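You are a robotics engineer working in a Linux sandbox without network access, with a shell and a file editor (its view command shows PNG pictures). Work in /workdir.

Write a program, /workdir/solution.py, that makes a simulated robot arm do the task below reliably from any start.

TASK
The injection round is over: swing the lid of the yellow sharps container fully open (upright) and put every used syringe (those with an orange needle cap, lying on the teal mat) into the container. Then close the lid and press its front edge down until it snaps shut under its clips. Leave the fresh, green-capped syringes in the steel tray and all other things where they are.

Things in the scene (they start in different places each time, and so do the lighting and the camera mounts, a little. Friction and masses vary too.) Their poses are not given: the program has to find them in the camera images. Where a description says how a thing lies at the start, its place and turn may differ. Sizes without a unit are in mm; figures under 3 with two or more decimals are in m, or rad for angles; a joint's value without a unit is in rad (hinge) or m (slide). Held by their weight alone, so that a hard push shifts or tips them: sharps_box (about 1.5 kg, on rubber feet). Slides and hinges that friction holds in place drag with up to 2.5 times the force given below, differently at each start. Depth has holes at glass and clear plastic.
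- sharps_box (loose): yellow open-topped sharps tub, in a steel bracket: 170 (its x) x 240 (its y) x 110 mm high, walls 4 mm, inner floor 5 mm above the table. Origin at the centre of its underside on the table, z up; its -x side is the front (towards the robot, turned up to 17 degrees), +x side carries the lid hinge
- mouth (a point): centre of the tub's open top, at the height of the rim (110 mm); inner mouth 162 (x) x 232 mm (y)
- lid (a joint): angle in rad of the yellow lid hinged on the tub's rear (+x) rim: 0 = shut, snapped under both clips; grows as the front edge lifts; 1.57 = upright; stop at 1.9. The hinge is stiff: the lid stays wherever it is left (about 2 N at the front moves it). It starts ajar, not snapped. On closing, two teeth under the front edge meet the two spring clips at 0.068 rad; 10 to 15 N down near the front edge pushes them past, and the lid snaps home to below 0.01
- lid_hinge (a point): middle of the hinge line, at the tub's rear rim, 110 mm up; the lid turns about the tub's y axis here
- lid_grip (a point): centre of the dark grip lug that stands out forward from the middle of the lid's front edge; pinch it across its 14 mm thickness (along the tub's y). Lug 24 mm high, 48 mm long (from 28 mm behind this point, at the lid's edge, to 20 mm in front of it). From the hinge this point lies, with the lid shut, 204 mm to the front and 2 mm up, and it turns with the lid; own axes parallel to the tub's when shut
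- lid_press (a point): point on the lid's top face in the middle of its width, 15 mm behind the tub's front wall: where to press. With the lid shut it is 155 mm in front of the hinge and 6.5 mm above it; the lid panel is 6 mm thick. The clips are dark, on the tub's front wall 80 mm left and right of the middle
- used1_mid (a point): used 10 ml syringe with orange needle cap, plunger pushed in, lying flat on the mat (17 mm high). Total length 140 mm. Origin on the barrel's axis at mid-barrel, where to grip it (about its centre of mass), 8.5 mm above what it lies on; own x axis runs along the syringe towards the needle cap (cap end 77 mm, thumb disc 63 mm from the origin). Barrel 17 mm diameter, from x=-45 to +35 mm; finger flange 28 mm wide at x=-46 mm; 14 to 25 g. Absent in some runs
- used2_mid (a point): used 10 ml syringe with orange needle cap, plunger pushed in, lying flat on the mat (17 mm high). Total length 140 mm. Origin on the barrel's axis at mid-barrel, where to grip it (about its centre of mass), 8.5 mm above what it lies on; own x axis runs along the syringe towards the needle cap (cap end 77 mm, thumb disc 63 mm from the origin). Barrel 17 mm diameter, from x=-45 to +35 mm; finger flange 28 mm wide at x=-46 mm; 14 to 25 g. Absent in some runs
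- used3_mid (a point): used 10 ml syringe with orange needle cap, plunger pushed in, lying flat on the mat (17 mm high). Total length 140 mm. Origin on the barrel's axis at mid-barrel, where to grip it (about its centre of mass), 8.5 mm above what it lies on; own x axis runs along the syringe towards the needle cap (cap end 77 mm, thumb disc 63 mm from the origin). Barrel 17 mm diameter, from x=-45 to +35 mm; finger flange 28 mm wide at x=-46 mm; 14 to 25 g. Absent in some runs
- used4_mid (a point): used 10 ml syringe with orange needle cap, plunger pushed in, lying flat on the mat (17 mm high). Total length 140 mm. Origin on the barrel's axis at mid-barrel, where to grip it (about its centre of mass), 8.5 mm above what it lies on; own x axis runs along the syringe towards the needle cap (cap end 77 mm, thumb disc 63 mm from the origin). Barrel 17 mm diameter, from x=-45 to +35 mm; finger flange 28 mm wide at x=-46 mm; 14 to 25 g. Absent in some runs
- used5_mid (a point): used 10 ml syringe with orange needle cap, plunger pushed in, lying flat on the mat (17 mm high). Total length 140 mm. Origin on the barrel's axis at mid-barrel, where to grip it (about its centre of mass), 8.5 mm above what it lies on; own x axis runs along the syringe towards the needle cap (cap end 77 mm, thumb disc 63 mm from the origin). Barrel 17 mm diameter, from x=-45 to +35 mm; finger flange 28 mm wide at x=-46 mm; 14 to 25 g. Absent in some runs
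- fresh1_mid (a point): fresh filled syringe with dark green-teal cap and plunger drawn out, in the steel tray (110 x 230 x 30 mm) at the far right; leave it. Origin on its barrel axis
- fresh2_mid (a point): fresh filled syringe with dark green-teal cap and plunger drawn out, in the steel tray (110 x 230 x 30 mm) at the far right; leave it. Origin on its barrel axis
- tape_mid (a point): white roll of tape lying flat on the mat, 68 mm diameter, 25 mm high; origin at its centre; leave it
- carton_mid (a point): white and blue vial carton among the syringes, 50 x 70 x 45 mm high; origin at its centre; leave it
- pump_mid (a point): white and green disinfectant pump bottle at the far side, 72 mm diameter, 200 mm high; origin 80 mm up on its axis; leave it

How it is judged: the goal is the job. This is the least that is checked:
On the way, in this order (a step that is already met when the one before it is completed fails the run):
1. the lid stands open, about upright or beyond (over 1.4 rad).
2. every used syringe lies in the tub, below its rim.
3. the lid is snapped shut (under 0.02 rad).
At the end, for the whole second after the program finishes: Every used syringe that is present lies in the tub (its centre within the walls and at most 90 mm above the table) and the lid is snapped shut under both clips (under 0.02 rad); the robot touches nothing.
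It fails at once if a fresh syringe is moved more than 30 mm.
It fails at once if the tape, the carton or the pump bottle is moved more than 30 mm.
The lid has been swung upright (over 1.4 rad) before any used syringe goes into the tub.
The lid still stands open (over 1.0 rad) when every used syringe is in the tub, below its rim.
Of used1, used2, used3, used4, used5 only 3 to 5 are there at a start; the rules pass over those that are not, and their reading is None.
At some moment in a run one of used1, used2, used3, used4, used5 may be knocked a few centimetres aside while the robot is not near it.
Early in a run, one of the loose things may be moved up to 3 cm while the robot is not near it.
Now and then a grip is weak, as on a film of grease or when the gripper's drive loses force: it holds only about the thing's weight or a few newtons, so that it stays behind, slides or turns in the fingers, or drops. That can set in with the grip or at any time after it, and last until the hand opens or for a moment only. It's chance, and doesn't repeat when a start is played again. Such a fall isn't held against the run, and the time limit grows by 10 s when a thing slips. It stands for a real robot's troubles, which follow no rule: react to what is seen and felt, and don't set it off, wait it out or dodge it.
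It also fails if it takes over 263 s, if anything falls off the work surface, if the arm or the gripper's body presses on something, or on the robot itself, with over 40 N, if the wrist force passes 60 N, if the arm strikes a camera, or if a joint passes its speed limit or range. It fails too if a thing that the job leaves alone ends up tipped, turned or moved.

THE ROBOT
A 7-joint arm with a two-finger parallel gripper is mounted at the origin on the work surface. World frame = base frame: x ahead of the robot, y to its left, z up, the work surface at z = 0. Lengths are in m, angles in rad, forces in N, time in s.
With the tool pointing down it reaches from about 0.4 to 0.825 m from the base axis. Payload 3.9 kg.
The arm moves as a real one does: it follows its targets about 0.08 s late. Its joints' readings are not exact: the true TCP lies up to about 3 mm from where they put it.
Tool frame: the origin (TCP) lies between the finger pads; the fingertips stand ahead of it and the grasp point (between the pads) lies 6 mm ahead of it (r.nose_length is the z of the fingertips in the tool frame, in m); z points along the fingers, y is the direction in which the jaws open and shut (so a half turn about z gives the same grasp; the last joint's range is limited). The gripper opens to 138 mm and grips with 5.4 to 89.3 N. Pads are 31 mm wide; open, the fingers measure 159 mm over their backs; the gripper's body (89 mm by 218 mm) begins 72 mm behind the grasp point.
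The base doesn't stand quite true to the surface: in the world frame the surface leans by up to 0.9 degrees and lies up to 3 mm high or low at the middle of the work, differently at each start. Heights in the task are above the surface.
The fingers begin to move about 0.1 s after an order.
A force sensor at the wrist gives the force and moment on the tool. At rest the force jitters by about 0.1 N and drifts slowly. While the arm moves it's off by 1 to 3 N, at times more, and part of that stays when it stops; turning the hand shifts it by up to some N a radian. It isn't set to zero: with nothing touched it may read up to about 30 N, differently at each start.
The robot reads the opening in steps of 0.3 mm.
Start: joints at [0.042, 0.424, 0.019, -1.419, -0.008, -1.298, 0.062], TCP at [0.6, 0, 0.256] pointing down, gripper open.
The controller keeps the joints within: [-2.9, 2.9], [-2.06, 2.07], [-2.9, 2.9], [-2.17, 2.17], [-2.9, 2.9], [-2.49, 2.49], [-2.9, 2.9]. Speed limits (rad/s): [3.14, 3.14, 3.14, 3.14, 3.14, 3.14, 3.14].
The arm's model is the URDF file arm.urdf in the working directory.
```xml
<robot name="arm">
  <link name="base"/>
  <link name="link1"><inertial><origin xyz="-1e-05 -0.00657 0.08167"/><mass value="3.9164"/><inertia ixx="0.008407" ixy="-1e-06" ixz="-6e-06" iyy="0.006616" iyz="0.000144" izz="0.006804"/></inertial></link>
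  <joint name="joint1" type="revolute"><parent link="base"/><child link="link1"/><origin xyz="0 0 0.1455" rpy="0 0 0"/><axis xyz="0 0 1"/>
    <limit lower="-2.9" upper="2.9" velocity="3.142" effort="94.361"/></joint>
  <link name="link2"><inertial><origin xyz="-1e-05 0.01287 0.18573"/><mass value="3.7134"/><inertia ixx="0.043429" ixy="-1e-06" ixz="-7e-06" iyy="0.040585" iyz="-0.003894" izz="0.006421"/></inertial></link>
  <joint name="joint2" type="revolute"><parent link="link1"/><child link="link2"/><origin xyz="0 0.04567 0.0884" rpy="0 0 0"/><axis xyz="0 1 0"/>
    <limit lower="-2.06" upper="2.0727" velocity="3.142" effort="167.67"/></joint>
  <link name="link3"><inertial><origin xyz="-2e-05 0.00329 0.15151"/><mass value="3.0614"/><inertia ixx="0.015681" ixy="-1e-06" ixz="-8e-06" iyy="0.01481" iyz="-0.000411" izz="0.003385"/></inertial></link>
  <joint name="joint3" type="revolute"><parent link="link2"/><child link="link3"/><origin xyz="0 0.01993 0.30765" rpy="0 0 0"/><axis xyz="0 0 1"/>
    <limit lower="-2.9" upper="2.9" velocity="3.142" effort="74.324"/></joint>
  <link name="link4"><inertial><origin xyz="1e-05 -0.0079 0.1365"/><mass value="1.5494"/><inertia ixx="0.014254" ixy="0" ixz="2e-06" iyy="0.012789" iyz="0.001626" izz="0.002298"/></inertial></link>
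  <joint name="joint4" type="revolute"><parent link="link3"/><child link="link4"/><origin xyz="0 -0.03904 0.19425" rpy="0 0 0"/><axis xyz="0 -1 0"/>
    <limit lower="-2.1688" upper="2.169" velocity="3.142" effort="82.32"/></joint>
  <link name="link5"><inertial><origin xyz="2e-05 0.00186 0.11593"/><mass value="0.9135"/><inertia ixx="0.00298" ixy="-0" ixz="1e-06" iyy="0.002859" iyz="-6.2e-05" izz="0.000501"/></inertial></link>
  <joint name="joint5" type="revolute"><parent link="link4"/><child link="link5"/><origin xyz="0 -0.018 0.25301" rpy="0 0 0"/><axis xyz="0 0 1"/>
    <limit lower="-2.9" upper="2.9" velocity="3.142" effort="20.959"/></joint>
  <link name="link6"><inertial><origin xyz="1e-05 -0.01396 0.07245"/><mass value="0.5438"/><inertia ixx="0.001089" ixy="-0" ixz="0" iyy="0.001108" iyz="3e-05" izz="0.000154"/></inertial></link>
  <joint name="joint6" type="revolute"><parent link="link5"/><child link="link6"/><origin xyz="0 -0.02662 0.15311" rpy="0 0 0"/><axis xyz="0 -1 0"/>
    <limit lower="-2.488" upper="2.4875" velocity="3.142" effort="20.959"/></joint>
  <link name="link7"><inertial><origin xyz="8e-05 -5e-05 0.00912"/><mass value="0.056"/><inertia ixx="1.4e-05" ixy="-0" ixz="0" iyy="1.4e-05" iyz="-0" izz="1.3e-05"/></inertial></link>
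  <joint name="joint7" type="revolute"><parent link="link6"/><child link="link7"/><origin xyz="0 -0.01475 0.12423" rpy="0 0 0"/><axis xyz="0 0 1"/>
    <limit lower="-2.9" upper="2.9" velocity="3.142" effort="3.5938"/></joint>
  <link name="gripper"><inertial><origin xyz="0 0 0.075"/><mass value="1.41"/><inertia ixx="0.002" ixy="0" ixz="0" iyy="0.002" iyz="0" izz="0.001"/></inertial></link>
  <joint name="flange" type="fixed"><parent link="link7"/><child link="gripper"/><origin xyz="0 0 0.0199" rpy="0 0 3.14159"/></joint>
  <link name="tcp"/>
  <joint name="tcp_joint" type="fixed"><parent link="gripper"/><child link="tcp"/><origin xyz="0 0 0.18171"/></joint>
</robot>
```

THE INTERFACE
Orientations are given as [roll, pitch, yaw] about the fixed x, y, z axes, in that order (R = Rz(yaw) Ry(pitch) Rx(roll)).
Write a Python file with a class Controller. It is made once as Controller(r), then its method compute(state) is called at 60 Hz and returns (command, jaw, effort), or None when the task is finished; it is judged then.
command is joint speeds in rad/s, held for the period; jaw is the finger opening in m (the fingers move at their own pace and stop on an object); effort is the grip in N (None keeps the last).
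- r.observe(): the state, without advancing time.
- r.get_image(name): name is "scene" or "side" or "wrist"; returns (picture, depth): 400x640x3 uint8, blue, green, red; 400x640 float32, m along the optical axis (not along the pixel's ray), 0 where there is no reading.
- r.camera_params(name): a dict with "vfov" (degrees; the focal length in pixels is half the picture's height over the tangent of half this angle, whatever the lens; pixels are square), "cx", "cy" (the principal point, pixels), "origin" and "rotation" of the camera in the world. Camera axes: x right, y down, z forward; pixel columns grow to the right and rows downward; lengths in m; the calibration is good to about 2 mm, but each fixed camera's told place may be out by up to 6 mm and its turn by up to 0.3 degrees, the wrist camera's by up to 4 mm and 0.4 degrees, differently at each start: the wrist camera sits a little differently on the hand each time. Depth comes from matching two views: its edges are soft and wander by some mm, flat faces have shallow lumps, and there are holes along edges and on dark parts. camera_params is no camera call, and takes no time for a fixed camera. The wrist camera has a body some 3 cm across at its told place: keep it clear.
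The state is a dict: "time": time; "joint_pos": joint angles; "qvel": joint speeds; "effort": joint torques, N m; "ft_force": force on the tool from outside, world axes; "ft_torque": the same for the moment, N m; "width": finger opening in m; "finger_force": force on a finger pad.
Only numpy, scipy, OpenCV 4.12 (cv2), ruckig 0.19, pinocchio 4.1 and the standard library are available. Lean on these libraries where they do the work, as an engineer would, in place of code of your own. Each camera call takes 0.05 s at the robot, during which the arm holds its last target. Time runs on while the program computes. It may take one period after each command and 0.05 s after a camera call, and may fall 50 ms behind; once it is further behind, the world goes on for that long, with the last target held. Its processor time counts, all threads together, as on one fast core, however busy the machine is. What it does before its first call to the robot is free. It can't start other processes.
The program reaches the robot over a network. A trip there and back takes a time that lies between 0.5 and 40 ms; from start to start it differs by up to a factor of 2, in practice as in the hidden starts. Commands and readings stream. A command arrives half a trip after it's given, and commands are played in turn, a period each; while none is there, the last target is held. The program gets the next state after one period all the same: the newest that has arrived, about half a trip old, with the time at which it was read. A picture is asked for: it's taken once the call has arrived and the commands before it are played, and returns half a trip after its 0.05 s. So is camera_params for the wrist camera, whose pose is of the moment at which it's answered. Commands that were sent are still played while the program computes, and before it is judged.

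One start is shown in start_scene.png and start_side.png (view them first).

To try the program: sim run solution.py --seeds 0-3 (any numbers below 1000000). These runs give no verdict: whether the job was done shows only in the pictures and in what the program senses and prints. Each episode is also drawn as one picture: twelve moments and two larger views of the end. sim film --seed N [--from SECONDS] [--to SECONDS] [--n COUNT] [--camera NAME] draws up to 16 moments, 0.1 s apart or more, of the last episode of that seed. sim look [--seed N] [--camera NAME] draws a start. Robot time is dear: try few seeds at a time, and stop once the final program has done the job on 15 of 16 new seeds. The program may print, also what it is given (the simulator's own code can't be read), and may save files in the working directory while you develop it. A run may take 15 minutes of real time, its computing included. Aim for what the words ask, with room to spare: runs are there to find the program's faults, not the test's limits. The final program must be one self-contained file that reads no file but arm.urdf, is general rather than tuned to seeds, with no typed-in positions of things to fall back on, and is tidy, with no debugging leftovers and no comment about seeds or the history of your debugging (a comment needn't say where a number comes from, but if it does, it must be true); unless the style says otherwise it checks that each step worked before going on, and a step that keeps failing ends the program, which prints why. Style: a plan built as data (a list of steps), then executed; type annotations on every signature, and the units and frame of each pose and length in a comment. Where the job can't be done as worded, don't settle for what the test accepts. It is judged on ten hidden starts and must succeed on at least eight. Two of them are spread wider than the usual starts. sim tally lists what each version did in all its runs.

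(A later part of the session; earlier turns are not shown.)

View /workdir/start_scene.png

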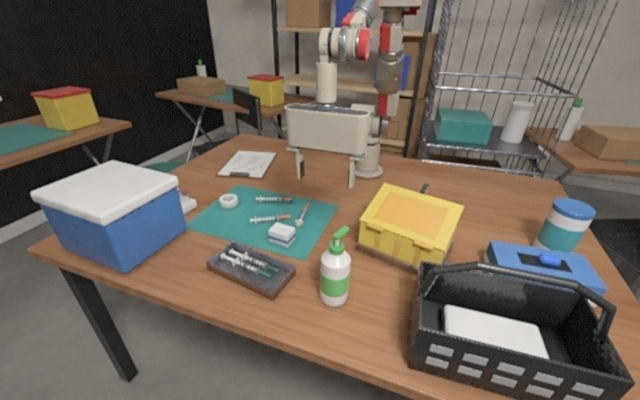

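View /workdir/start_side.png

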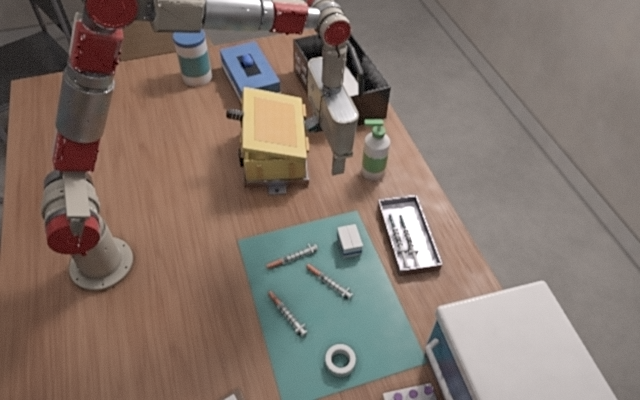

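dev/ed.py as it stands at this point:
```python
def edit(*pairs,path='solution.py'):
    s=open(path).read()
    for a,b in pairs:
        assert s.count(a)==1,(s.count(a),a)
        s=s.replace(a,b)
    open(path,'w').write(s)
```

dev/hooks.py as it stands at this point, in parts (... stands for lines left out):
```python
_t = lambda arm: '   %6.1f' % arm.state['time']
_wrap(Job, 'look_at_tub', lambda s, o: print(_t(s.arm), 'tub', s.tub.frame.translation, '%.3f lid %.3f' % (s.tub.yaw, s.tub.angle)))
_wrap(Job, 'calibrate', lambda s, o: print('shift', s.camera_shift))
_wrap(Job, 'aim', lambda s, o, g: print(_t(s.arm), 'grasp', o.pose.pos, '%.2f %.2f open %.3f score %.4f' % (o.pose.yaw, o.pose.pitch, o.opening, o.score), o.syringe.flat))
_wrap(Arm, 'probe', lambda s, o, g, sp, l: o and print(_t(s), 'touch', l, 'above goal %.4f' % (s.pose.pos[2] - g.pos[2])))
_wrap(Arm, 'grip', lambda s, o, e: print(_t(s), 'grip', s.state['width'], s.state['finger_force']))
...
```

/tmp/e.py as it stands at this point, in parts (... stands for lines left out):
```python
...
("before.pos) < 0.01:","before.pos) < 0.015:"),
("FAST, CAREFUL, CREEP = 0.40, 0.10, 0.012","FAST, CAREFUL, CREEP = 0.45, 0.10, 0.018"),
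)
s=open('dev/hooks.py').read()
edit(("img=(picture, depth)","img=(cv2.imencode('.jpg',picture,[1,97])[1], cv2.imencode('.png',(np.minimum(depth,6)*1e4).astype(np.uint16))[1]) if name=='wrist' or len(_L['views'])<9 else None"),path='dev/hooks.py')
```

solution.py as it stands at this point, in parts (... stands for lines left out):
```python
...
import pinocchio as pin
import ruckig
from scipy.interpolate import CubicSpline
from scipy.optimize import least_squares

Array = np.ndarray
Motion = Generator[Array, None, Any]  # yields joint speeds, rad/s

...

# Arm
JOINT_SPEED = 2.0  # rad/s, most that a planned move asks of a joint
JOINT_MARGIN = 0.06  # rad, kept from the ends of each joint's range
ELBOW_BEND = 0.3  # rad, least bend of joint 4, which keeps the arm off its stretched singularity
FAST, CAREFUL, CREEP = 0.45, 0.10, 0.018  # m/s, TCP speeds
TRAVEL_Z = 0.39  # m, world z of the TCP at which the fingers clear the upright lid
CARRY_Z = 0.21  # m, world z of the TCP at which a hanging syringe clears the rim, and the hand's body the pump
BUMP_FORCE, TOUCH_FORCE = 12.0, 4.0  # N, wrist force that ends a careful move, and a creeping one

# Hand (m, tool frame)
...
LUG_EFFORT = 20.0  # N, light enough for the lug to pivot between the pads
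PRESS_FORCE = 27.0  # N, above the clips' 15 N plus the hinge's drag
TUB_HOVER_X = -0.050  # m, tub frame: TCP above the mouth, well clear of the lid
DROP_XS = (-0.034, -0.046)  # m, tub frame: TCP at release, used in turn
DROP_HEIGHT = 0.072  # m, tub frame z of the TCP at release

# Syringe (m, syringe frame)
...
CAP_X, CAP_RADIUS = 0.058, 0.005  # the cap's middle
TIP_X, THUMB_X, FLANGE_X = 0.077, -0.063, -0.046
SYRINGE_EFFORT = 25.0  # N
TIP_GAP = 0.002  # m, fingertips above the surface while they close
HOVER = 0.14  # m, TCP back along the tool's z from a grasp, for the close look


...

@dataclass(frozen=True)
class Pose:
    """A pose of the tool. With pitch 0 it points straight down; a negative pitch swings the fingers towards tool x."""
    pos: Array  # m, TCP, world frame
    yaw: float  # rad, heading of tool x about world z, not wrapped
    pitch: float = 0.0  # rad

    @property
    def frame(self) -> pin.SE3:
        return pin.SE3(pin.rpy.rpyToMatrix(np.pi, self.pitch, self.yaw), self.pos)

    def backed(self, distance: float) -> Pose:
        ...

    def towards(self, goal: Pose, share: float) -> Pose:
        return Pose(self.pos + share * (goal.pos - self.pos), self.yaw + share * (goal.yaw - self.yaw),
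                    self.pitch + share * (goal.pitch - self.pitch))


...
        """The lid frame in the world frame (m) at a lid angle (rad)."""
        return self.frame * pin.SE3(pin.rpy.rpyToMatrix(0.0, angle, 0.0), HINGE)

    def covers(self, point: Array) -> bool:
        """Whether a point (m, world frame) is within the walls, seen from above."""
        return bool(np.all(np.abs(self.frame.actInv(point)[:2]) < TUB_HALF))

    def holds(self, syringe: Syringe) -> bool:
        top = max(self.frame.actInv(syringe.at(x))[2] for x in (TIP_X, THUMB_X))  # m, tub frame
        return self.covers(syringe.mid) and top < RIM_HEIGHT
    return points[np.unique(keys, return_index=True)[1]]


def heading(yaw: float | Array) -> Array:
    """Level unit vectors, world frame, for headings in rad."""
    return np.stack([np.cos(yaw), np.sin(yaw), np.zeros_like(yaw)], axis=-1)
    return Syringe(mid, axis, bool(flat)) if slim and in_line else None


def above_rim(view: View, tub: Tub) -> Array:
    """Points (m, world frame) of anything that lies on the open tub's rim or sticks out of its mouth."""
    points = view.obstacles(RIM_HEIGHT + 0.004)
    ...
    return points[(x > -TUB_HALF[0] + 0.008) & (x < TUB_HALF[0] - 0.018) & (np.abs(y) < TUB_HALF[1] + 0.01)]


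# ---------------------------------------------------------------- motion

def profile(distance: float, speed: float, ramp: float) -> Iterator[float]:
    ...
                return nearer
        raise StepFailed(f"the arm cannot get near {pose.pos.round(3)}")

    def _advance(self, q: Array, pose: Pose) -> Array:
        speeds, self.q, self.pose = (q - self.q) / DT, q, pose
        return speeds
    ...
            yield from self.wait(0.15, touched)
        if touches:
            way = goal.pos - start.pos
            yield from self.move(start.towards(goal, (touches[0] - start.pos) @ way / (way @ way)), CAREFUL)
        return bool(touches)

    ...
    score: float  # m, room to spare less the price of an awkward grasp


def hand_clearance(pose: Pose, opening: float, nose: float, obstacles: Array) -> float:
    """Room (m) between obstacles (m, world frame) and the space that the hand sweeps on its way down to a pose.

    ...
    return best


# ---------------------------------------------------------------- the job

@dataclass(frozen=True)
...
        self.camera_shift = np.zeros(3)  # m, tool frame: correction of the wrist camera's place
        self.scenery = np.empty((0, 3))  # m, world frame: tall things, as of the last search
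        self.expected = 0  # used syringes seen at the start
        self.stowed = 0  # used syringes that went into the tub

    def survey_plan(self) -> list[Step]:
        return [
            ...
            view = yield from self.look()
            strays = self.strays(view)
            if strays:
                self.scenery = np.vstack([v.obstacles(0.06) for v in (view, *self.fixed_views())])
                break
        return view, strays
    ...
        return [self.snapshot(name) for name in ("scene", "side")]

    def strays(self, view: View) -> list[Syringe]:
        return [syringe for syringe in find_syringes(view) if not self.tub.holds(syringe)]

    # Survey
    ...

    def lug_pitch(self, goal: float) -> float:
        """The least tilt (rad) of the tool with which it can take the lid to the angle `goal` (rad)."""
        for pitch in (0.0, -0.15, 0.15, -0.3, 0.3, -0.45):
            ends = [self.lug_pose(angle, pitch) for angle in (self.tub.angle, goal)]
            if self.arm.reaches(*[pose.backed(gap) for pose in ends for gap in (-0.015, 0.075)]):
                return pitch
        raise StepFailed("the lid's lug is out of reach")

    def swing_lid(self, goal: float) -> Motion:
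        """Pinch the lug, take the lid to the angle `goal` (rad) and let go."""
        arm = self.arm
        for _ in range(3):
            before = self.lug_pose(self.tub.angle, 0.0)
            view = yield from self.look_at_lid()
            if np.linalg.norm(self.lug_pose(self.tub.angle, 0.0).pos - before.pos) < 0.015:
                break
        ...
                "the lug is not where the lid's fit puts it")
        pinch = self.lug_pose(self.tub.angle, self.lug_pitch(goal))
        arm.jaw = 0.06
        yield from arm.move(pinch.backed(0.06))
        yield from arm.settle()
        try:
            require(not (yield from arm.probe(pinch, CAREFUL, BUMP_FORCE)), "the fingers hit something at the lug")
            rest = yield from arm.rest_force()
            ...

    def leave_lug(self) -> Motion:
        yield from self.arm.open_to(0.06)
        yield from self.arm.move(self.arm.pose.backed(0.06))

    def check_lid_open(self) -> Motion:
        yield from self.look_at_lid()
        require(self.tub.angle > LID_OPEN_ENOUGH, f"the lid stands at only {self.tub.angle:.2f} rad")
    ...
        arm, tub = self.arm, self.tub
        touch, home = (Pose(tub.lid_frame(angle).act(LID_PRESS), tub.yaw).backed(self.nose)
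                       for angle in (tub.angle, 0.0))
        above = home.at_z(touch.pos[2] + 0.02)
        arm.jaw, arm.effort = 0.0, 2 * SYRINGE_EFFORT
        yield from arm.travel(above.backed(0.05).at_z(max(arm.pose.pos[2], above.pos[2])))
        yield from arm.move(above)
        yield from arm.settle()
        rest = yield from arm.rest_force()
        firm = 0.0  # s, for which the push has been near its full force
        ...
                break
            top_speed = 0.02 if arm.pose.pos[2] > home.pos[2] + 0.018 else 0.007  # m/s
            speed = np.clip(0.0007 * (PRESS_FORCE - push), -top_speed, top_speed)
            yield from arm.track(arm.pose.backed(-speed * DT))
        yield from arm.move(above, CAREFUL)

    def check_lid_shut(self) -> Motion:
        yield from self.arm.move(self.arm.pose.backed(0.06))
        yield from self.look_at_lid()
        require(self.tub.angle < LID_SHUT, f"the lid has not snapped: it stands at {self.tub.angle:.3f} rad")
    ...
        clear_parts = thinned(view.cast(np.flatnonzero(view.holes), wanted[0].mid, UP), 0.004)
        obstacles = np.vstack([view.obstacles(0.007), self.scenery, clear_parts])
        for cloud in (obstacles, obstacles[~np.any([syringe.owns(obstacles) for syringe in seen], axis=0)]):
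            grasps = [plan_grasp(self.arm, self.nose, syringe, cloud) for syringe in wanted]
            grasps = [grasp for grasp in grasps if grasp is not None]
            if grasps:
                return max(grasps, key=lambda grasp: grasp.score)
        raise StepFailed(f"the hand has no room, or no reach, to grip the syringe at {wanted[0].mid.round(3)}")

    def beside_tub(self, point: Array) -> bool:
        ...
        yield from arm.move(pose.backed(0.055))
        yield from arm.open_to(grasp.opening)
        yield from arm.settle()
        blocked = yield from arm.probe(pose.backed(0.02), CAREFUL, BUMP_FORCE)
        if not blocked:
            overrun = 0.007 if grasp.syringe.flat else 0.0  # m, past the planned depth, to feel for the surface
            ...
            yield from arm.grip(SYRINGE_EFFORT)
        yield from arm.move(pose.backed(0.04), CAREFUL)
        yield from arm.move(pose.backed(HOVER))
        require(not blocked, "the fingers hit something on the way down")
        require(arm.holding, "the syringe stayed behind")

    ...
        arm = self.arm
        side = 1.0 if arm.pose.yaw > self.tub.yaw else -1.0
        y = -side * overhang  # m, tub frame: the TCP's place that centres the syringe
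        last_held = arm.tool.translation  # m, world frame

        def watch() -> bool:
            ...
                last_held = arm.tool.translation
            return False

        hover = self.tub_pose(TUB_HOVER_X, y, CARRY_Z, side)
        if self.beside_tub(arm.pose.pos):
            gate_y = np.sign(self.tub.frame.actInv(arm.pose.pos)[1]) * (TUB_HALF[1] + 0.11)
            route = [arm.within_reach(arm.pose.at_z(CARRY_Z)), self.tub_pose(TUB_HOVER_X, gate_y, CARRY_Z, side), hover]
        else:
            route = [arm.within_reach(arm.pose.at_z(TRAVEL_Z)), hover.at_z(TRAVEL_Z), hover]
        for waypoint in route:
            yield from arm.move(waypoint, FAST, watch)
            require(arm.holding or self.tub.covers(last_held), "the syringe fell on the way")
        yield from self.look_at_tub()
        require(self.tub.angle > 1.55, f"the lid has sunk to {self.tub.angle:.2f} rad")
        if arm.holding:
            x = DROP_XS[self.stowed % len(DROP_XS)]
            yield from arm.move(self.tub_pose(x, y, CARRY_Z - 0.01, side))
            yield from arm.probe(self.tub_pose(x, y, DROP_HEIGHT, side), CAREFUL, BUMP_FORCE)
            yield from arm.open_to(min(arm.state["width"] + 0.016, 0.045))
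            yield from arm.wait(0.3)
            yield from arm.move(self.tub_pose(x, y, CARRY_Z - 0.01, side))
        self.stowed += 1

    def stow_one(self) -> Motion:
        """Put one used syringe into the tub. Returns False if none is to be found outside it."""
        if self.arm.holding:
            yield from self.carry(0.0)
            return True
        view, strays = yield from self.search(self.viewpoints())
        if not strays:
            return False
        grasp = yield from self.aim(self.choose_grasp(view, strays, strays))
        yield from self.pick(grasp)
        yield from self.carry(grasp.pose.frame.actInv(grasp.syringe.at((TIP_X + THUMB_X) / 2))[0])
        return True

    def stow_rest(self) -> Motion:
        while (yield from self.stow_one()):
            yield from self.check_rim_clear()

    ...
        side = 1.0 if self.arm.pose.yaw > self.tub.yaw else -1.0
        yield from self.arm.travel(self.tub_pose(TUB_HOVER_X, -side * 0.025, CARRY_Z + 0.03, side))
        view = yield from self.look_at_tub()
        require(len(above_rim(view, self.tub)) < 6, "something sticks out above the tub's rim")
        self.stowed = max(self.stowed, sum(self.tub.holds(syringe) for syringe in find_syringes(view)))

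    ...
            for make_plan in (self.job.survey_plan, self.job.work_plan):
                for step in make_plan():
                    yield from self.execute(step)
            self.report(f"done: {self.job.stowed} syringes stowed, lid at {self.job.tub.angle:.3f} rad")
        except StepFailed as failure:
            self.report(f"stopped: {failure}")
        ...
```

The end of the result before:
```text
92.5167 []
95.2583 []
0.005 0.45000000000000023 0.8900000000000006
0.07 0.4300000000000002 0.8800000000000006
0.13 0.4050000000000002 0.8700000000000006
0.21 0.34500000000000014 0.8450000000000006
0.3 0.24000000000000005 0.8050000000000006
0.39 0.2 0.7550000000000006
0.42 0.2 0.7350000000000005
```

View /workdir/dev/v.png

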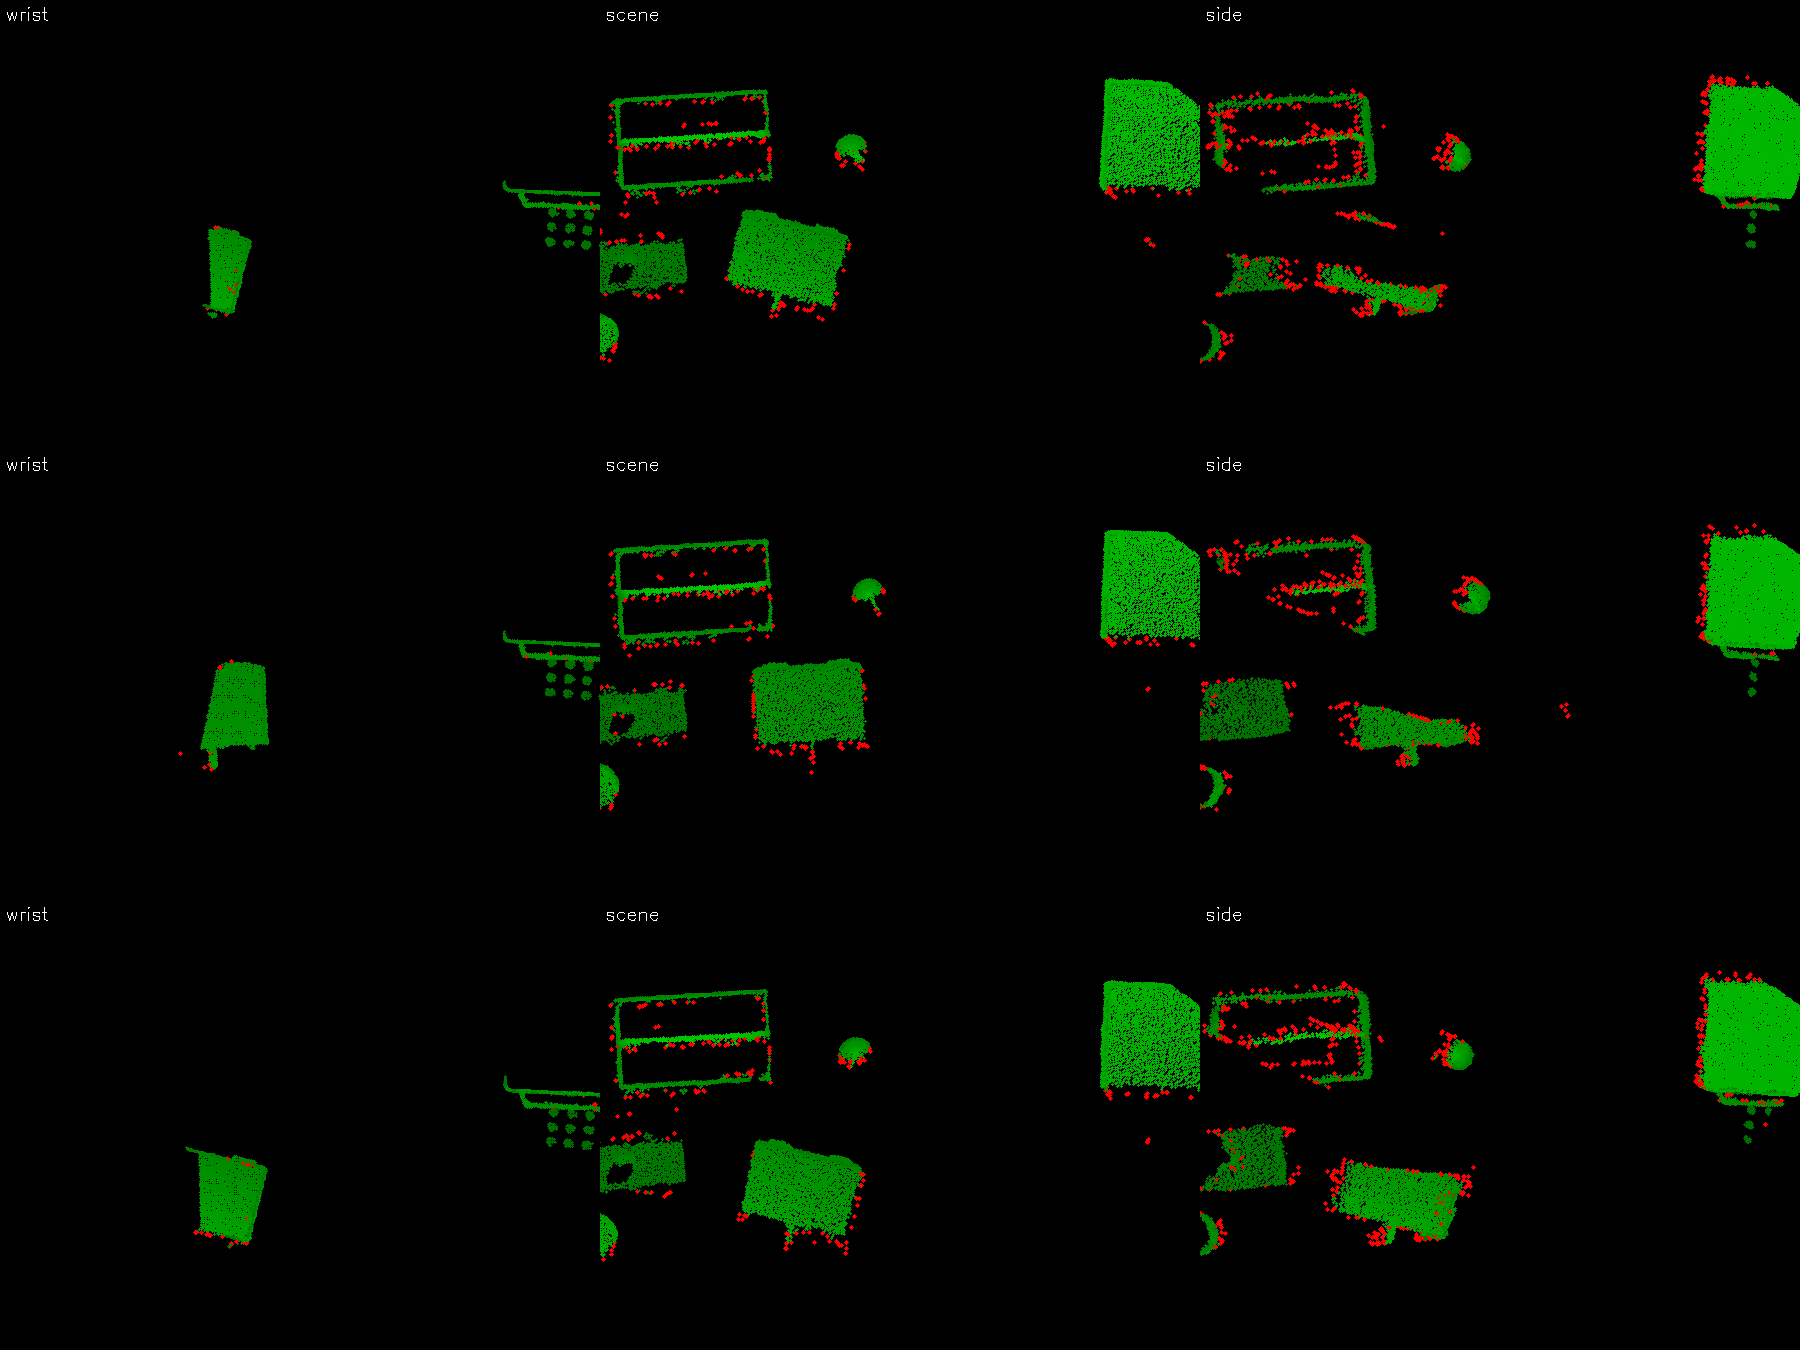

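```bash
cd /workdir; cat > /tmp/e.py <<'E'
import sys; sys.path.insert(0,'dev')
from ed import edit
s=open('solution.py').read()
def between(a,b): 
    i=s.index(a); return s[i:s.index(b,i)]
edit(
("from scipy.optimize import least_squares\n","from scipy.optimize import least_squares\nfrom scipy.spatial import cKDTree\n"),
("JOINT_MARGIN = 0.06","JOINT_MARGIN = 0.035"),
("FAST, CAREFUL, CREEP = 0.45, 0.10, 0.018  # m/s, TCP speeds","FAST, GENTLE, CAREFUL, CREEP = 0.45, 0.15, 0.05, 0.02  # m/s, TCP speeds"),
("BUMP_FORCE, TOUCH_FORCE = 12.0, 4.0","BUMP_FORCE, TOUCH_FORCE = 8.0, 4.0"),
("DROP_XS = (-0.034, -0.046)","DROP_XS = (-0.033, -0.043)"),
("DROP_HEIGHT = 0.072  # m, tub frame z of the TCP at release","DROP_HEIGHTS = (0.072, 0.09, 0.11, 0.13)  # m, tub frame z of the TCP at release: the lowest within reach"),
("TIP_GAP = 0.002  #","TIP_GAP = 0.0035  #"),
("    pitch: float = 0.0  # rad\n","    pitch: float = 0.0  # rad, about tool y\n    roll: float = 0.0  # rad, about tool x\n"),
('''"""A pose of the tool. With pitch 0 it points straight down; a negative pitch swings the fingers towards tool x."""''','''"""A pose of the tool; with no pitch or roll it points straight down."""'''),
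("rpyToMatrix(np.pi, self.pitch","rpyToMatrix(np.pi + self.roll, self.pitch"),
("self.pitch + share * (goal.pitch - self.pitch))","self.pitch + share * (goal.pitch - self.pitch), self.roll + share * (goal.roll - self.roll))"),
(between("    def covers(self","    def holds("),'''    def covers(self, point: Array, margin: float = 0.0) -> bool:
        """Whether a point (m, world frame) is within the walls, or `margin` (m) beyond them, seen from above."""
        return bool(np.all(np.abs(self.frame.actInv(point)[:2]) < TUB_HALF + margin))

'''),
("def heading(yaw",'''def without_specks(points: Array) -> Array:
    """The points (m) that have several others close by."""
    return points[cKDTree(points).query_ball_point(points, 0.012, return_length=True) >= 7]


def heading(yaw'''),
(between("def above_rim(","# ---------------------------------------------------------------- motion"),'''def rim_is_clear(view: View, tub: Tub) -> bool:
    """Whether nothing lies on the open tub's rim or sticks out of its mouth."""
    x, y, _ = in_frame(tub.frame, view.obstacles(RIM_HEIGHT + 0.004)).T
    return np.sum((x > -TUB_HALF[0] + 0.008) & (x < TUB_HALF[0] - 0.018) & (np.abs(y) < TUB_HALF[1] + 0.01)) < 6


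'''),
("    def _advance(",'''    def least_pitch(self, *poses: Pose) -> float:
        """The smallest pitch (rad) with which the arm reaches all the poses, and can draw back from them."""
        for pitch in (0.0, -0.15, 0.15, -0.3, 0.3, -0.45, 0.45):
            if self.reaches(*[replace(pose, pitch=pitch).backed(gap) for pose in poses for gap in (-0.015, 0.075)]):
                return pitch
        raise StepFailed(f"the arm cannot reach {poses[0].pos.round(3)}")

    def can_follow(self, route: list[Pose]) -> bool:
        """Whether the straight lines from here through the poses stay within reach."""
        return all(self.reaches(*[start.towards(goal, share) for share in np.linspace(0.125, 1, 8)])
                   for start, goal in itertools.pairwise([self.pose, *route]))

    def _advance('''),
("(touches[0] - start.pos) @ way / (way @ way)), CAREFUL)","(touches[0] - start.pos) @ way / (way @ way)).backed(0.002), GENTLE)"),
("            yield from self.move(start.towards(goal, (touches[0] - start.pos) @ way / (way @ way)).backed(0.002), GENTLE)",
 "            contact = start.towards(goal, (touches[0] - start.pos) @ way / (way @ way))\n            yield from self.move(contact.backed(0.003), GENTLE)"),
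(between("def hand_clearance(","# ---------------------------------------------------------------- the job"),'''def room_around(points: Array, middle: float, half_x: float, half_y: float, bottom: float) -> float:
    """Distance (m) from points to the space that a part of the hand sweeps on its way down (all m, tool frame)."""
    excess = np.column_stack([np.abs(points[:, 0] - middle) - half_x, np.abs(points[:, 1]) - half_y,
                              points[:, 2] - bottom])
    return float(signed_distance(excess).min(initial=1.0))


def grasp_options(syringe: Syringe, yaw_now: float) -> list[tuple[float, ...]]:
    """Ways to grip, plainest first: price (m), syringe-frame x (m), then yaw, skew, pitch and roll (rad)."""
    direction = np.arctan2(syringe.axis[1], syringe.axis[0])
    tilts = [(0.0, 0.0), *itertools.product((0.0, -0.3, 0.3), (-0.08, 0.08, -0.16, 0.16)),
             (-0.15, 0.0), (0.15, 0.0), (-0.35, 0.0), (0.35, 0.0)]
    options = []
    for x, half_turns, skew, (pitch, roll) in itertools.product(
            (0.0, -0.012, 0.012, -0.024, 0.026, CAP_X), range(-2, 3), (0.0, -0.3, 0.3, -0.6, 0.6), tilts):
        yaw = direction + half_turns * np.pi + skew
        if abs(yaw - yaw_now) < np.pi and not (skew and roll):
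            price = 0.06 * abs(x) + 0.01 * (abs(skew) + abs(pitch)) + 0.025 * abs(roll) + 0.0003 * abs(yaw - yaw_now)
            options.append((price, x, yaw, skew, pitch, roll))
    return sorted(options)


def plan_grasp(arm: Arm, nose: float, syringe: Syringe, obstacles: Array) -> Grasp | None:
    """The plainest grasp of a syringe that keeps clear of the obstacles (m, world frame), if there is one.

    `nose` is the fingertips' z (m, tool frame).
    """
    obstacles = obstacles[~syringe.owns(obstacles)]
    offset = obstacles - syringe.mid
    distance = np.hypot(offset[:, 0], offset[:, 1])
    by_fingers = obstacles[distance < 0.13]
    by_body = thinned(obstacles[(distance < 0.28) & (offset[:, 2] > 0.03)], 0.008)
    best = None
    for price, x, yaw, skew, pitch, roll in grasp_options(syringe, arm.pose.yaw):
        if best is not None and best.score >= AMPLE_ROOM - price:
            break
        span = 2 * (BARREL_RADIUS + PAD_HALF_WIDTH * abs(np.sin(skew))) / np.cos(skew)  # m, taken up between the pads
        for play in (0.012, 0.008, 0.005, 0.003):  # m, between each pad and the barrel
            opening = span + 2 * play
            half_y = opening / 2 + FINGER_THICKNESS
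            # The fingertips' lowest corner ends just above the barrel's underside; their middle must stay below its axis.
            tip_gap = max(TIP_GAP, half_y * abs(roll) + 0.0025)
            if tip_gap > BARREL_RADIUS - 0.001:
                continue
            tips = syringe.at(x) + (tip_gap - BARREL_RADIUS + PAD_HALF_WIDTH * abs(np.sin(pitch))) * UP
            pose = Pose(tips, yaw, pitch, roll).backed(nose)
            needed = 0.0 if best is None else max(0.0, best.score + price)  # m, room that would make this the best
            local = in_frame(pose.frame, by_body)
            room = min(AMPLE_ROOM, min(room_around(local, *part) for part in HAND_PARTS) - 0.005)
            if room <= needed:
                break
            room = min(room, 0.8 * play, room_around(in_frame(pose.frame, by_fingers), 0, PAD_HALF_WIDTH, half_y, nose))
            if room > needed:
                if not arm.reaches(pose.backed(-0.004), pose.backed(HOVER)):
                    break
                best = Grasp(syringe, pose, opening, room - price)
    return best


'''),
("HOVER = 0.14  #","AMPLE_ROOM = 0.008  # m, clearance around the hand beyond which more is worth nothing\nHOVER = 0.14  #"),
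("        self.stowed = 0  # used syringes that went into the tub\n","        self.stowed = 0  # syringes let go of inside the tub\n        self.fell_at_tub = 0  # syringes that fell from the hand where they could land in the tub\n"),
("np.vstack([v.obstacles(0.06) for v in (view, *self.fixed_views())])","np.vstack([without_specks(v.obstacles(0.06)) for v in (view, *self.fixed_views())])"),
("        return [syringe for syringe in find_syringes(view) if not self.tub.holds(syringe)]",
'''        """The used syringes in a view that are outside the tub or stick out of it."""
        clear = rim_is_clear(view, self.tub)
        return [syringe for syringe in find_syringes(view)
                if not (self.tub.holds(syringe) or clear and self.tub.covers(syringe.at(CAP_X)))]'''),
(between("        for pitch in (0.0, -0.15, 0.15, -0.3, 0.3, -0.45):","    def swing_lid"),"        return self.arm.least_pitch(self.lug_pose(self.tub.angle, 0.0), self.lug_pose(goal, 0.0))\n\n"),
("        yield from arm.move(pinch.backed(0.06))\n","        yield from arm.move(pinch.backed(0.05))\n"),
(between("        above = home.at_z(","        yield from arm.settle()\n        rest"),'''        above = replace(home.at_z(touch.pos[2] + 0.025), pitch=arm.least_pitch(home))
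        arm.jaw, arm.effort = 0.0, 2 * SYRINGE_EFFORT
        yield from arm.move(above)
'''),
("arm.track(arm.pose.backed(-speed * DT))\n        yield from arm.move(above, CAREFUL)","arm.track(arm.pose.at_z(arm.pose.pos[2] - speed * DT))\n        yield from arm.move(above.backed(0.05), GENTLE)"),
("        yield from self.arm.move(self.arm.pose.backed(0.06))\n        yield from self.look_at_lid()","        yield from self.look_at_lid()"),
(between("            grasps = [plan_grasp(","        raise StepFailed(f\"the hand has"),'''            grasps = []
            for syringe in wanted:
                if (grasp := plan_grasp(self.arm, self.nose, syringe, cloud)) is not None:
                    grasps.append(grasp)
                    if grasp.score > AMPLE_ROOM - 0.001:
                        break
            if grasps:
                return max(grasps, key=lambda candidate: candidate.score)
'''),
(between("        blocked = yield from arm.probe(pose.backed(0.02)","        require(not blocked"),'''        blocked = yield from arm.probe(pose.backed(0.016), CAREFUL, BUMP_FORCE)
        if not blocked:
            yield from arm.probe(pose, CREEP, TOUCH_FORCE)
            blocked = arm.pose.pos[2] > pose.pos[2] + 0.007
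        if not blocked:
            yield from arm.grip(SYRINGE_EFFORT)
        yield from arm.move(pose.backed(HOVER), GENTLE)
'''),
(between("        last_held = arm.tool.translation  # m","    def stow_one"),'''        hover = self.tub_pose(TUB_HOVER_X, y, CARRY_Z, side)
        # Past the gate the hand has finished turning and runs along the lid; else it goes in from above the lid.
        gate_y = np.sign(self.tub.frame.actInv(arm.pose.pos)[1]) * (TUB_HALF[1] + 0.11)  # m, tub frame
        route = [arm.within_reach(arm.pose.at_z(CARRY_Z)), self.tub_pose(TUB_HOVER_X, gate_y, CARRY_Z, side), hover]
        if not (self.beside_tub(arm.pose.pos) and arm.can_follow(route)):
            route = [route[0], arm.within_reach(arm.pose.at_z(TRAVEL_Z)), hover.at_z(TRAVEL_Z), hover]
        last_held = arm.tool.translation  # m, world frame

        def watch() -> bool:
            nonlocal last_held
            if arm.holding:
                last_held = arm.tool.translation
            return False

        def require_held() -> None:
            if not arm.holding:
                self.fell_at_tub += self.tub.covers(last_held, margin=0.15)
                raise StepFailed("the syringe fell on the way")

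        for waypoint in route:
            yield from arm.move(waypoint, FAST, watch)
            require_held()
        yield from self.look_at_tub()
        require_held()
        require(self.tub.angle > 1.55, f"the lid has sunk to {self.tub.angle:.2f} rad")
        x = DROP_XS[self.stowed % len(DROP_XS)]
        releases = [self.tub_pose(x, y, z, side) for z in DROP_HEIGHTS]
        yield from arm.move(self.tub_pose(x, y, RIM_HEIGHT + 0.025, side), GENTLE)
        yield from arm.probe(next(filter(arm.reaches, releases), arm.pose), CAREFUL, BUMP_FORCE)
        yield from arm.open_to(min(arm.state["width"] + 0.016, 0.045))
        yield from arm.wait(0.3)
        self.stowed += 1
        yield from arm.move(self.tub_pose(x, y, RIM_HEIGHT + 0.04, side), GENTLE)

'''),
(between("        require(len(above_rim(","class Controller"),'''        require(rim_is_clear(view, self.tub), "something sticks out above the tub's rim")

    def check_all_stowed(self) -> Motion:
        yield from self.check_rim_clear()
        require(self.stowed + self.fell_at_tub >= self.expected,
                f"only {self.stowed} of {self.expected} syringes are accounted for, and no other is in view")


'''),
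('f"done: {self.job.stowed} syringes stowed, lid at {self.job.tub.angle:.3f} rad"','f"done: no used syringe is left out, and the lid is shut ({self.job.tub.angle:.3f} rad)"'),
)
edit(("'%.2f %.2f open %.3f score %.4f' % (o.pose.yaw, o.pose.pitch,","'%.2f %.2f %.2f open %.3f score %.4f' % (o.pose.yaw, o.pose.pitch, o.pose.roll,"),path='dev/hooks.py')
E
python /tmp/e.py; cat > dev/inject.py <<'E'

_drops = None
_c2 = Controller.compute
_hold = [0]
def _compute2(self, st):
    global _drops
    if _drops is None:
        rng = np.random.default_rng(int(abs(st['ft_force'][0]) * 1e5)); _drops = [rng.uniform(-0.22, -0.13), rng.uniform(-0.30, -0.15)]; print('drops', _drops)
    out = _c2(self, st)
    if out is None: return None
    a = self.arm
    if _drops and a.holding and a.effort == SYRINGE_EFFORT and a.pose.pos[2] > 0.2 and self.job.tub.frame.actInv(a.tool.translation)[1] > _drops[0] - 0.045 and not _hold[0]:
        print(_t(a), 'INJECT', _drops.pop(0)); _hold[0] = 70
    if _hold[0]:
        _hold[0] -= 1
        if _hold[0] > 55: return out[0], 0.024, out[2]
    return out
Controller.compute = _compute2
E
cat solution.py dev/hooks.py dev/inject.py > dev/dbg.py; time sim run dev/dbg.py --seeds 6-9 | grep -v ' tub \['
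```

```text
seed 6: ran (161.55 s, 4.58 s of it while the program computed)
  peaks (forces smoothed over 0.04 s; joint_speed as a share of its limit): {'wrist_N': 26.44, 'joint_speed': 0.65}
  printed:
    drops [-0.17038371117987275, -0.17094131424675146]
    shift [ 0.0015 -0.0007  0.0029]
    [   0.8 s] calibrate the wrist camera: ok
    [   3.2 s] find the container and the mat: ok
    [   6.5 s] count the used syringes: ok
         13.0 grip 0.013886 20.00024284243409
    [  19.6 s] open the lid: ok
         24.7 grasp [ 0.4575 -0.1355  0.0229] 1.18 0.00 0.00 open 0.041 score 0.0080 True
         29.7 grip 0.016506000000000003 24.998794198036194
         33.1 INJECT -0.17038371117987275
    [  33.9 s] stow syringe 1 of 3: try 1 failed: the syringe fell on the way
         39.7 grasp [ 0.5874 -0.2224  0.0205] 0.54 0.00 0.00 open 0.041 score 0.0080 True
         45.1 grip 0.016506000000000003 24.9525985121727
         48.8 INJECT -0.17094131424675146
    [  49.5 s] stow syringe 1 of 3: try 2 failed: the syringe fell on the way
         57.1 grasp [ 0.6011 -0.0726  0.0214] -1.53 0.00 0.00 open 0.041 score 0.0073 True
         62.9 grip 0.016506000000000003 24.91851568222046
    [  75.8 s] stow syringe 1 of 3: ok
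         82.1 grasp [ 0.5047 -0.1739  0.0283] 1.03 0.00 0.00 open 0.041 score 0.0064 False
         87.0 grip 0.015458000000000001 24.556511908303946
    [  97.3 s] stow syringe 2 of 3: ok
        104.4 grasp [ 0.5391 -0.0436  0.0225] 1.46 0.00 0.00 open 0.041 score 0.0080 True
        109.3 grip 0.016506000000000003 24.98795986175537
    [ 120.6 s] stow syringe 3 of 3: ok
    [ 137.0 s] stow any that is left: ok
        143.8 grip 0.013886 20.000346546876244
    [ 150.4 s] lower the lid: ok
    [ 159.6 s] press the lid shut: ok
    [ 159.6 s] done: no used syringe is left out, and the lid is shut (0.003 rad)
    saved dev/data/r21307_2165.pkl
seed 7: ran (199.95 s, 5.47 s of it while the program computed)
  peaks (forces smoothed over 0.04 s; joint_speed as a share of its limit): {'wrist_N': 25.54, 'joint_speed': 0.65}
  printed:
    drops [-0.13775258455014194, -0.174279885632609]
    shift [0.0016 0.0018 0.0014]
    [   0.8 s] calibrate the wrist camera: ok
    [   3.3 s] find the container and the mat: ok
    [   5.8 s] count the used syringes: ok
         13.1 grip 0.013886 20.000225286057685
    [  19.6 s] open the lid: ok
         25.0 grasp [ 0.4309 -0.2326  0.0183] 0.04 0.00 0.00 open 0.041 score 0.0080 True
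         29.8 grip 0.016506000000000003 24.87143576145172
         33.7 INJECT -0.13775258455014194
    [  34.4 s] stow syringe 1 of 4: try 1 failed: the syringe fell on the way
         40.7 grasp [ 0.4089 -0.402   0.0149] -1.53 0.00 0.00 open 0.041 score 0.0080 True
         45.4 grip 0.016506000000000003 25.000166594982147
         49.6 INJECT -0.174279885632609
    [  50.4 s] stow syringe 1 of 4: try 2 failed: the syringe fell on the way
         56.2 grasp [ 0.5187 -0.3475  0.0177] -1.38 0.00 0.00 open 0.041 score 0.0080 True
         60.9 grip 0.016506000000000003 24.99896228313446
    [  71.8 s] stow syringe 1 of 4: ok
         78.7 grasp [ 0.5769 -0.194   0.0199] 0.73 0.00 0.00 open 0.041 score 0.0080 True
         83.6 grip 0.016506000000000003 24.95969384908676
    [  85.0 s] stow syringe 2 of 4: try 1 failed: the syringe stayed behind
         90.6 grasp [ 0.5696 -0.1907  0.0197] 0.72 0.00 0.00 open 0.041 score 0.0080 True
         95.4 grip 0.016506000000000003 24.943221509456635
    [  96.7 s] stow syringe 2 of 4: try 2 failed: the syringe stayed behind
        102.3 grasp [ 0.5625 -0.1871  0.0196] 0.71 0.00 0.00 open 0.041 score 0.0080 True
        107.1 grip 0.016506000000000003 24.97138649225235
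    [ 117.6 s] stow syringe 2 of 4: ok
        125.1 grasp [0.4333 0.0591 0.0202] 1.41 0.00 0.00 open 0.041 score 0.0073 True
        130.1 grip 0.016506000000000003 24.992036819458008
    [ 141.6 s] stow syringe 3 of 4: ok
    [ 158.1 s] stow syringe 4 of 4: ok
    [ 175.0 s] stow any that is left: ok
        182.0 grip 0.013886 19.99954579398036
    [ 188.6 s] lower the lid: ok
    [ 197.9 s] press the lid shut: ok
    [ 197.9 s] done: no used syringe is left out, and the lid is shut (0.005 rad)
    saved dev/data/r21363_1189.pkl
seed 8: ran (160.94 s, 3.89 s of it while the program computed)
  peaks (forces smoothed over 0.04 s; joint_speed as a share of its limit): {'wrist_N': 26.2, 'joint_speed': 0.65}
  printed:
    drops [-0.17451329214312133, -0.15866488518074695]
    shift [0.002  0.0019 0.0018]
    [   0.8 s] calibrate the wrist camera: ok
    [   3.2 s] find the container and the mat: ok
    [   5.6 s] count the used syringes: ok
         12.4 grip 0.013886 19.99993670812728
    [  18.3 s] open the lid: ok
         23.5 grasp [ 0.4439 -0.2218  0.0212] 0.77 0.00 0.00 open 0.041 score 0.0080 True
         28.3 grip 0.016506000000000003 24.980050921440125
         32.0 INJECT -0.17451329214312133
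    [  32.8 s] stow syringe 1 of 3: try 1 failed: the syringe fell on the way
         39.6 grasp [ 0.4409 -0.1118  0.0203] -0.35 0.00 0.00 open 0.041 score 0.0080 True
         44.4 grip 0.016506000000000003 24.949538111686707
         48.2 INJECT -0.15866488518074695
    [  49.1 s] stow syringe 1 of 3: try 2 failed: the syringe fell on the way
         54.1 grasp [ 0.5534 -0.3609  0.0204] 0.22 0.00 0.00 open 0.041 score 0.0080 True
         59.6 grip 0.016506000000000003 24.97451663017273
    [  70.6 s] stow syringe 1 of 3: ok
         78.2 grasp [ 0.6292 -0.0539  0.0189] -1.35 0.00 0.00 open 0.041 score 0.0080 True
         83.6 grip 0.016506000000000003 24.99063402414322
    [  95.4 s] stow syringe 2 of 3: ok
        102.7 grasp [0.45   0.0426 0.0183] -0.15 0.00 0.00 open 0.066 score -0.0037 True
        107.8 grip 0.025676 40.12133144845848
    [ 119.5 s] stow syringe 3 of 3: ok
    [ 135.5 s] stow any that is left: ok
        142.8 grip 0.013886 19.9997691349472
    [ 149.4 s] lower the lid: ok
    [ 159.0 s] press the lid shut: ok
    [ 159.0 s] done: no used syringe is left out, and the lid is shut (-0.000 rad)
    saved dev/data/r21301_107.pkl
seed 9: ran (118.19 s, 6.44 s of it while the program computed)
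  peaks (forces smoothed over 0.04 s; joint_speed as a share of its limit): {'wrist_N': 6.91, 'joint_speed': 0.65}
  printed:
    drops [-0.21765728255751304, -0.19637161055123764]
    shift [ 0.001  -0.0011  0.0016]
    [   0.8 s] calibrate the wrist camera: ok
    [   3.1 s] find the container and the mat: ok
    [   5.5 s] count the used syringes: ok
         12.6 grip 0.013886 19.999979054337018
    [  18.7 s] open the lid: ok
         25.3 grasp [ 0.4302 -0.098   0.0214] -1.04 0.00 0.00 open 0.041 score 0.0080 True
         30.1 grip 0.016506000000000003 24.956098794937134
         31.9 INJECT -0.21765728255751304
    [  33.2 s] stow syringe 1 of 3: try 1 failed: the syringe fell on the way
         37.5 grasp [ 0.5035 -0.3216  0.0211] 1.50 0.00 0.00 open 0.041 score 0.0080 True
         42.3 grip 0.016506000000000003 24.954904317855835
         45.5 INJECT -0.19637161055123764
    [  46.9 s] stow syringe 1 of 3: try 2 failed: the syringe fell on the way
         53.2 grasp [ 0.5729 -0.2471  0.0195] -1.28 0.00 0.00 open 0.041 score 0.0080 True
         58.6 grip 0.016506000000000003 24.995756149291992
    [  60.0 s] stow syringe 1 of 3: try 3 failed: the syringe stayed behind
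         65.8 grasp [ 0.5643 -0.2475  0.0197] -1.25 0.00 0.00 open 0.041 score 0.0080 True
         70.9 grip 0.016506000000000003 24.86748307943344
    [  81.3 s] stow syringe 1 of 3: ok
         87.8 grasp [ 0.4157 -0.1306  0.0247] -0.94 0.00 0.00 open 0.041 score 0.0073 False
         93.2 grip 0.016506000000000003 24.96622234582901
    [ 103.8 s] stow syringe 2 of 3: ok
    [ 107.5 s] stow syringe 3 of 3: try 1 failed: the hand has no room, or no reach, to grip the syringe at [0.584 0.017 0.004]
    [ 109.6 s] stow syringe 3 of 3: try 2 failed: the hand has no room, or no reach, to grip the syringe at [0.584 0.021 0.005]
    [ 111.7 s] stow syringe 3 of 3: try 3 failed: the hand has no room, or no reach, to grip the syringe at [0.585 0.02  0.005]
    [ 113.3 s] stow syringe 3 of 3: try 4 failed: the hand has no room, or no reach, to grip the syringe at [0.584 0.02  0.005]
    [ 115.6 s] stow syringe 3 of 3: try 5 failed: the hand has no room, or no reach, to grip the syringe at [0.586 0.021 0.004]
    [ 115.6 s] stopped: could not stow syringe 3 of 3 in 5 tries: the hand has no room, or no reach, to grip the syringe at [0.586 0.021 0.004]
    saved dev/data/r21260_2187.pkl
seed 6 drawn, picture: /workdir/pics/film_12_6.png
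seed 7 drawn, picture: /workdir/pics/film_12_7.png
seed 8 drawn, picture: /workdir/pics/film_12_8.png
seed 9 drawn, picture: /workdir/pics/film_12_9.png
4 run

real	4m7.940s
user	0m0.026s
sys	0m0.011s
```

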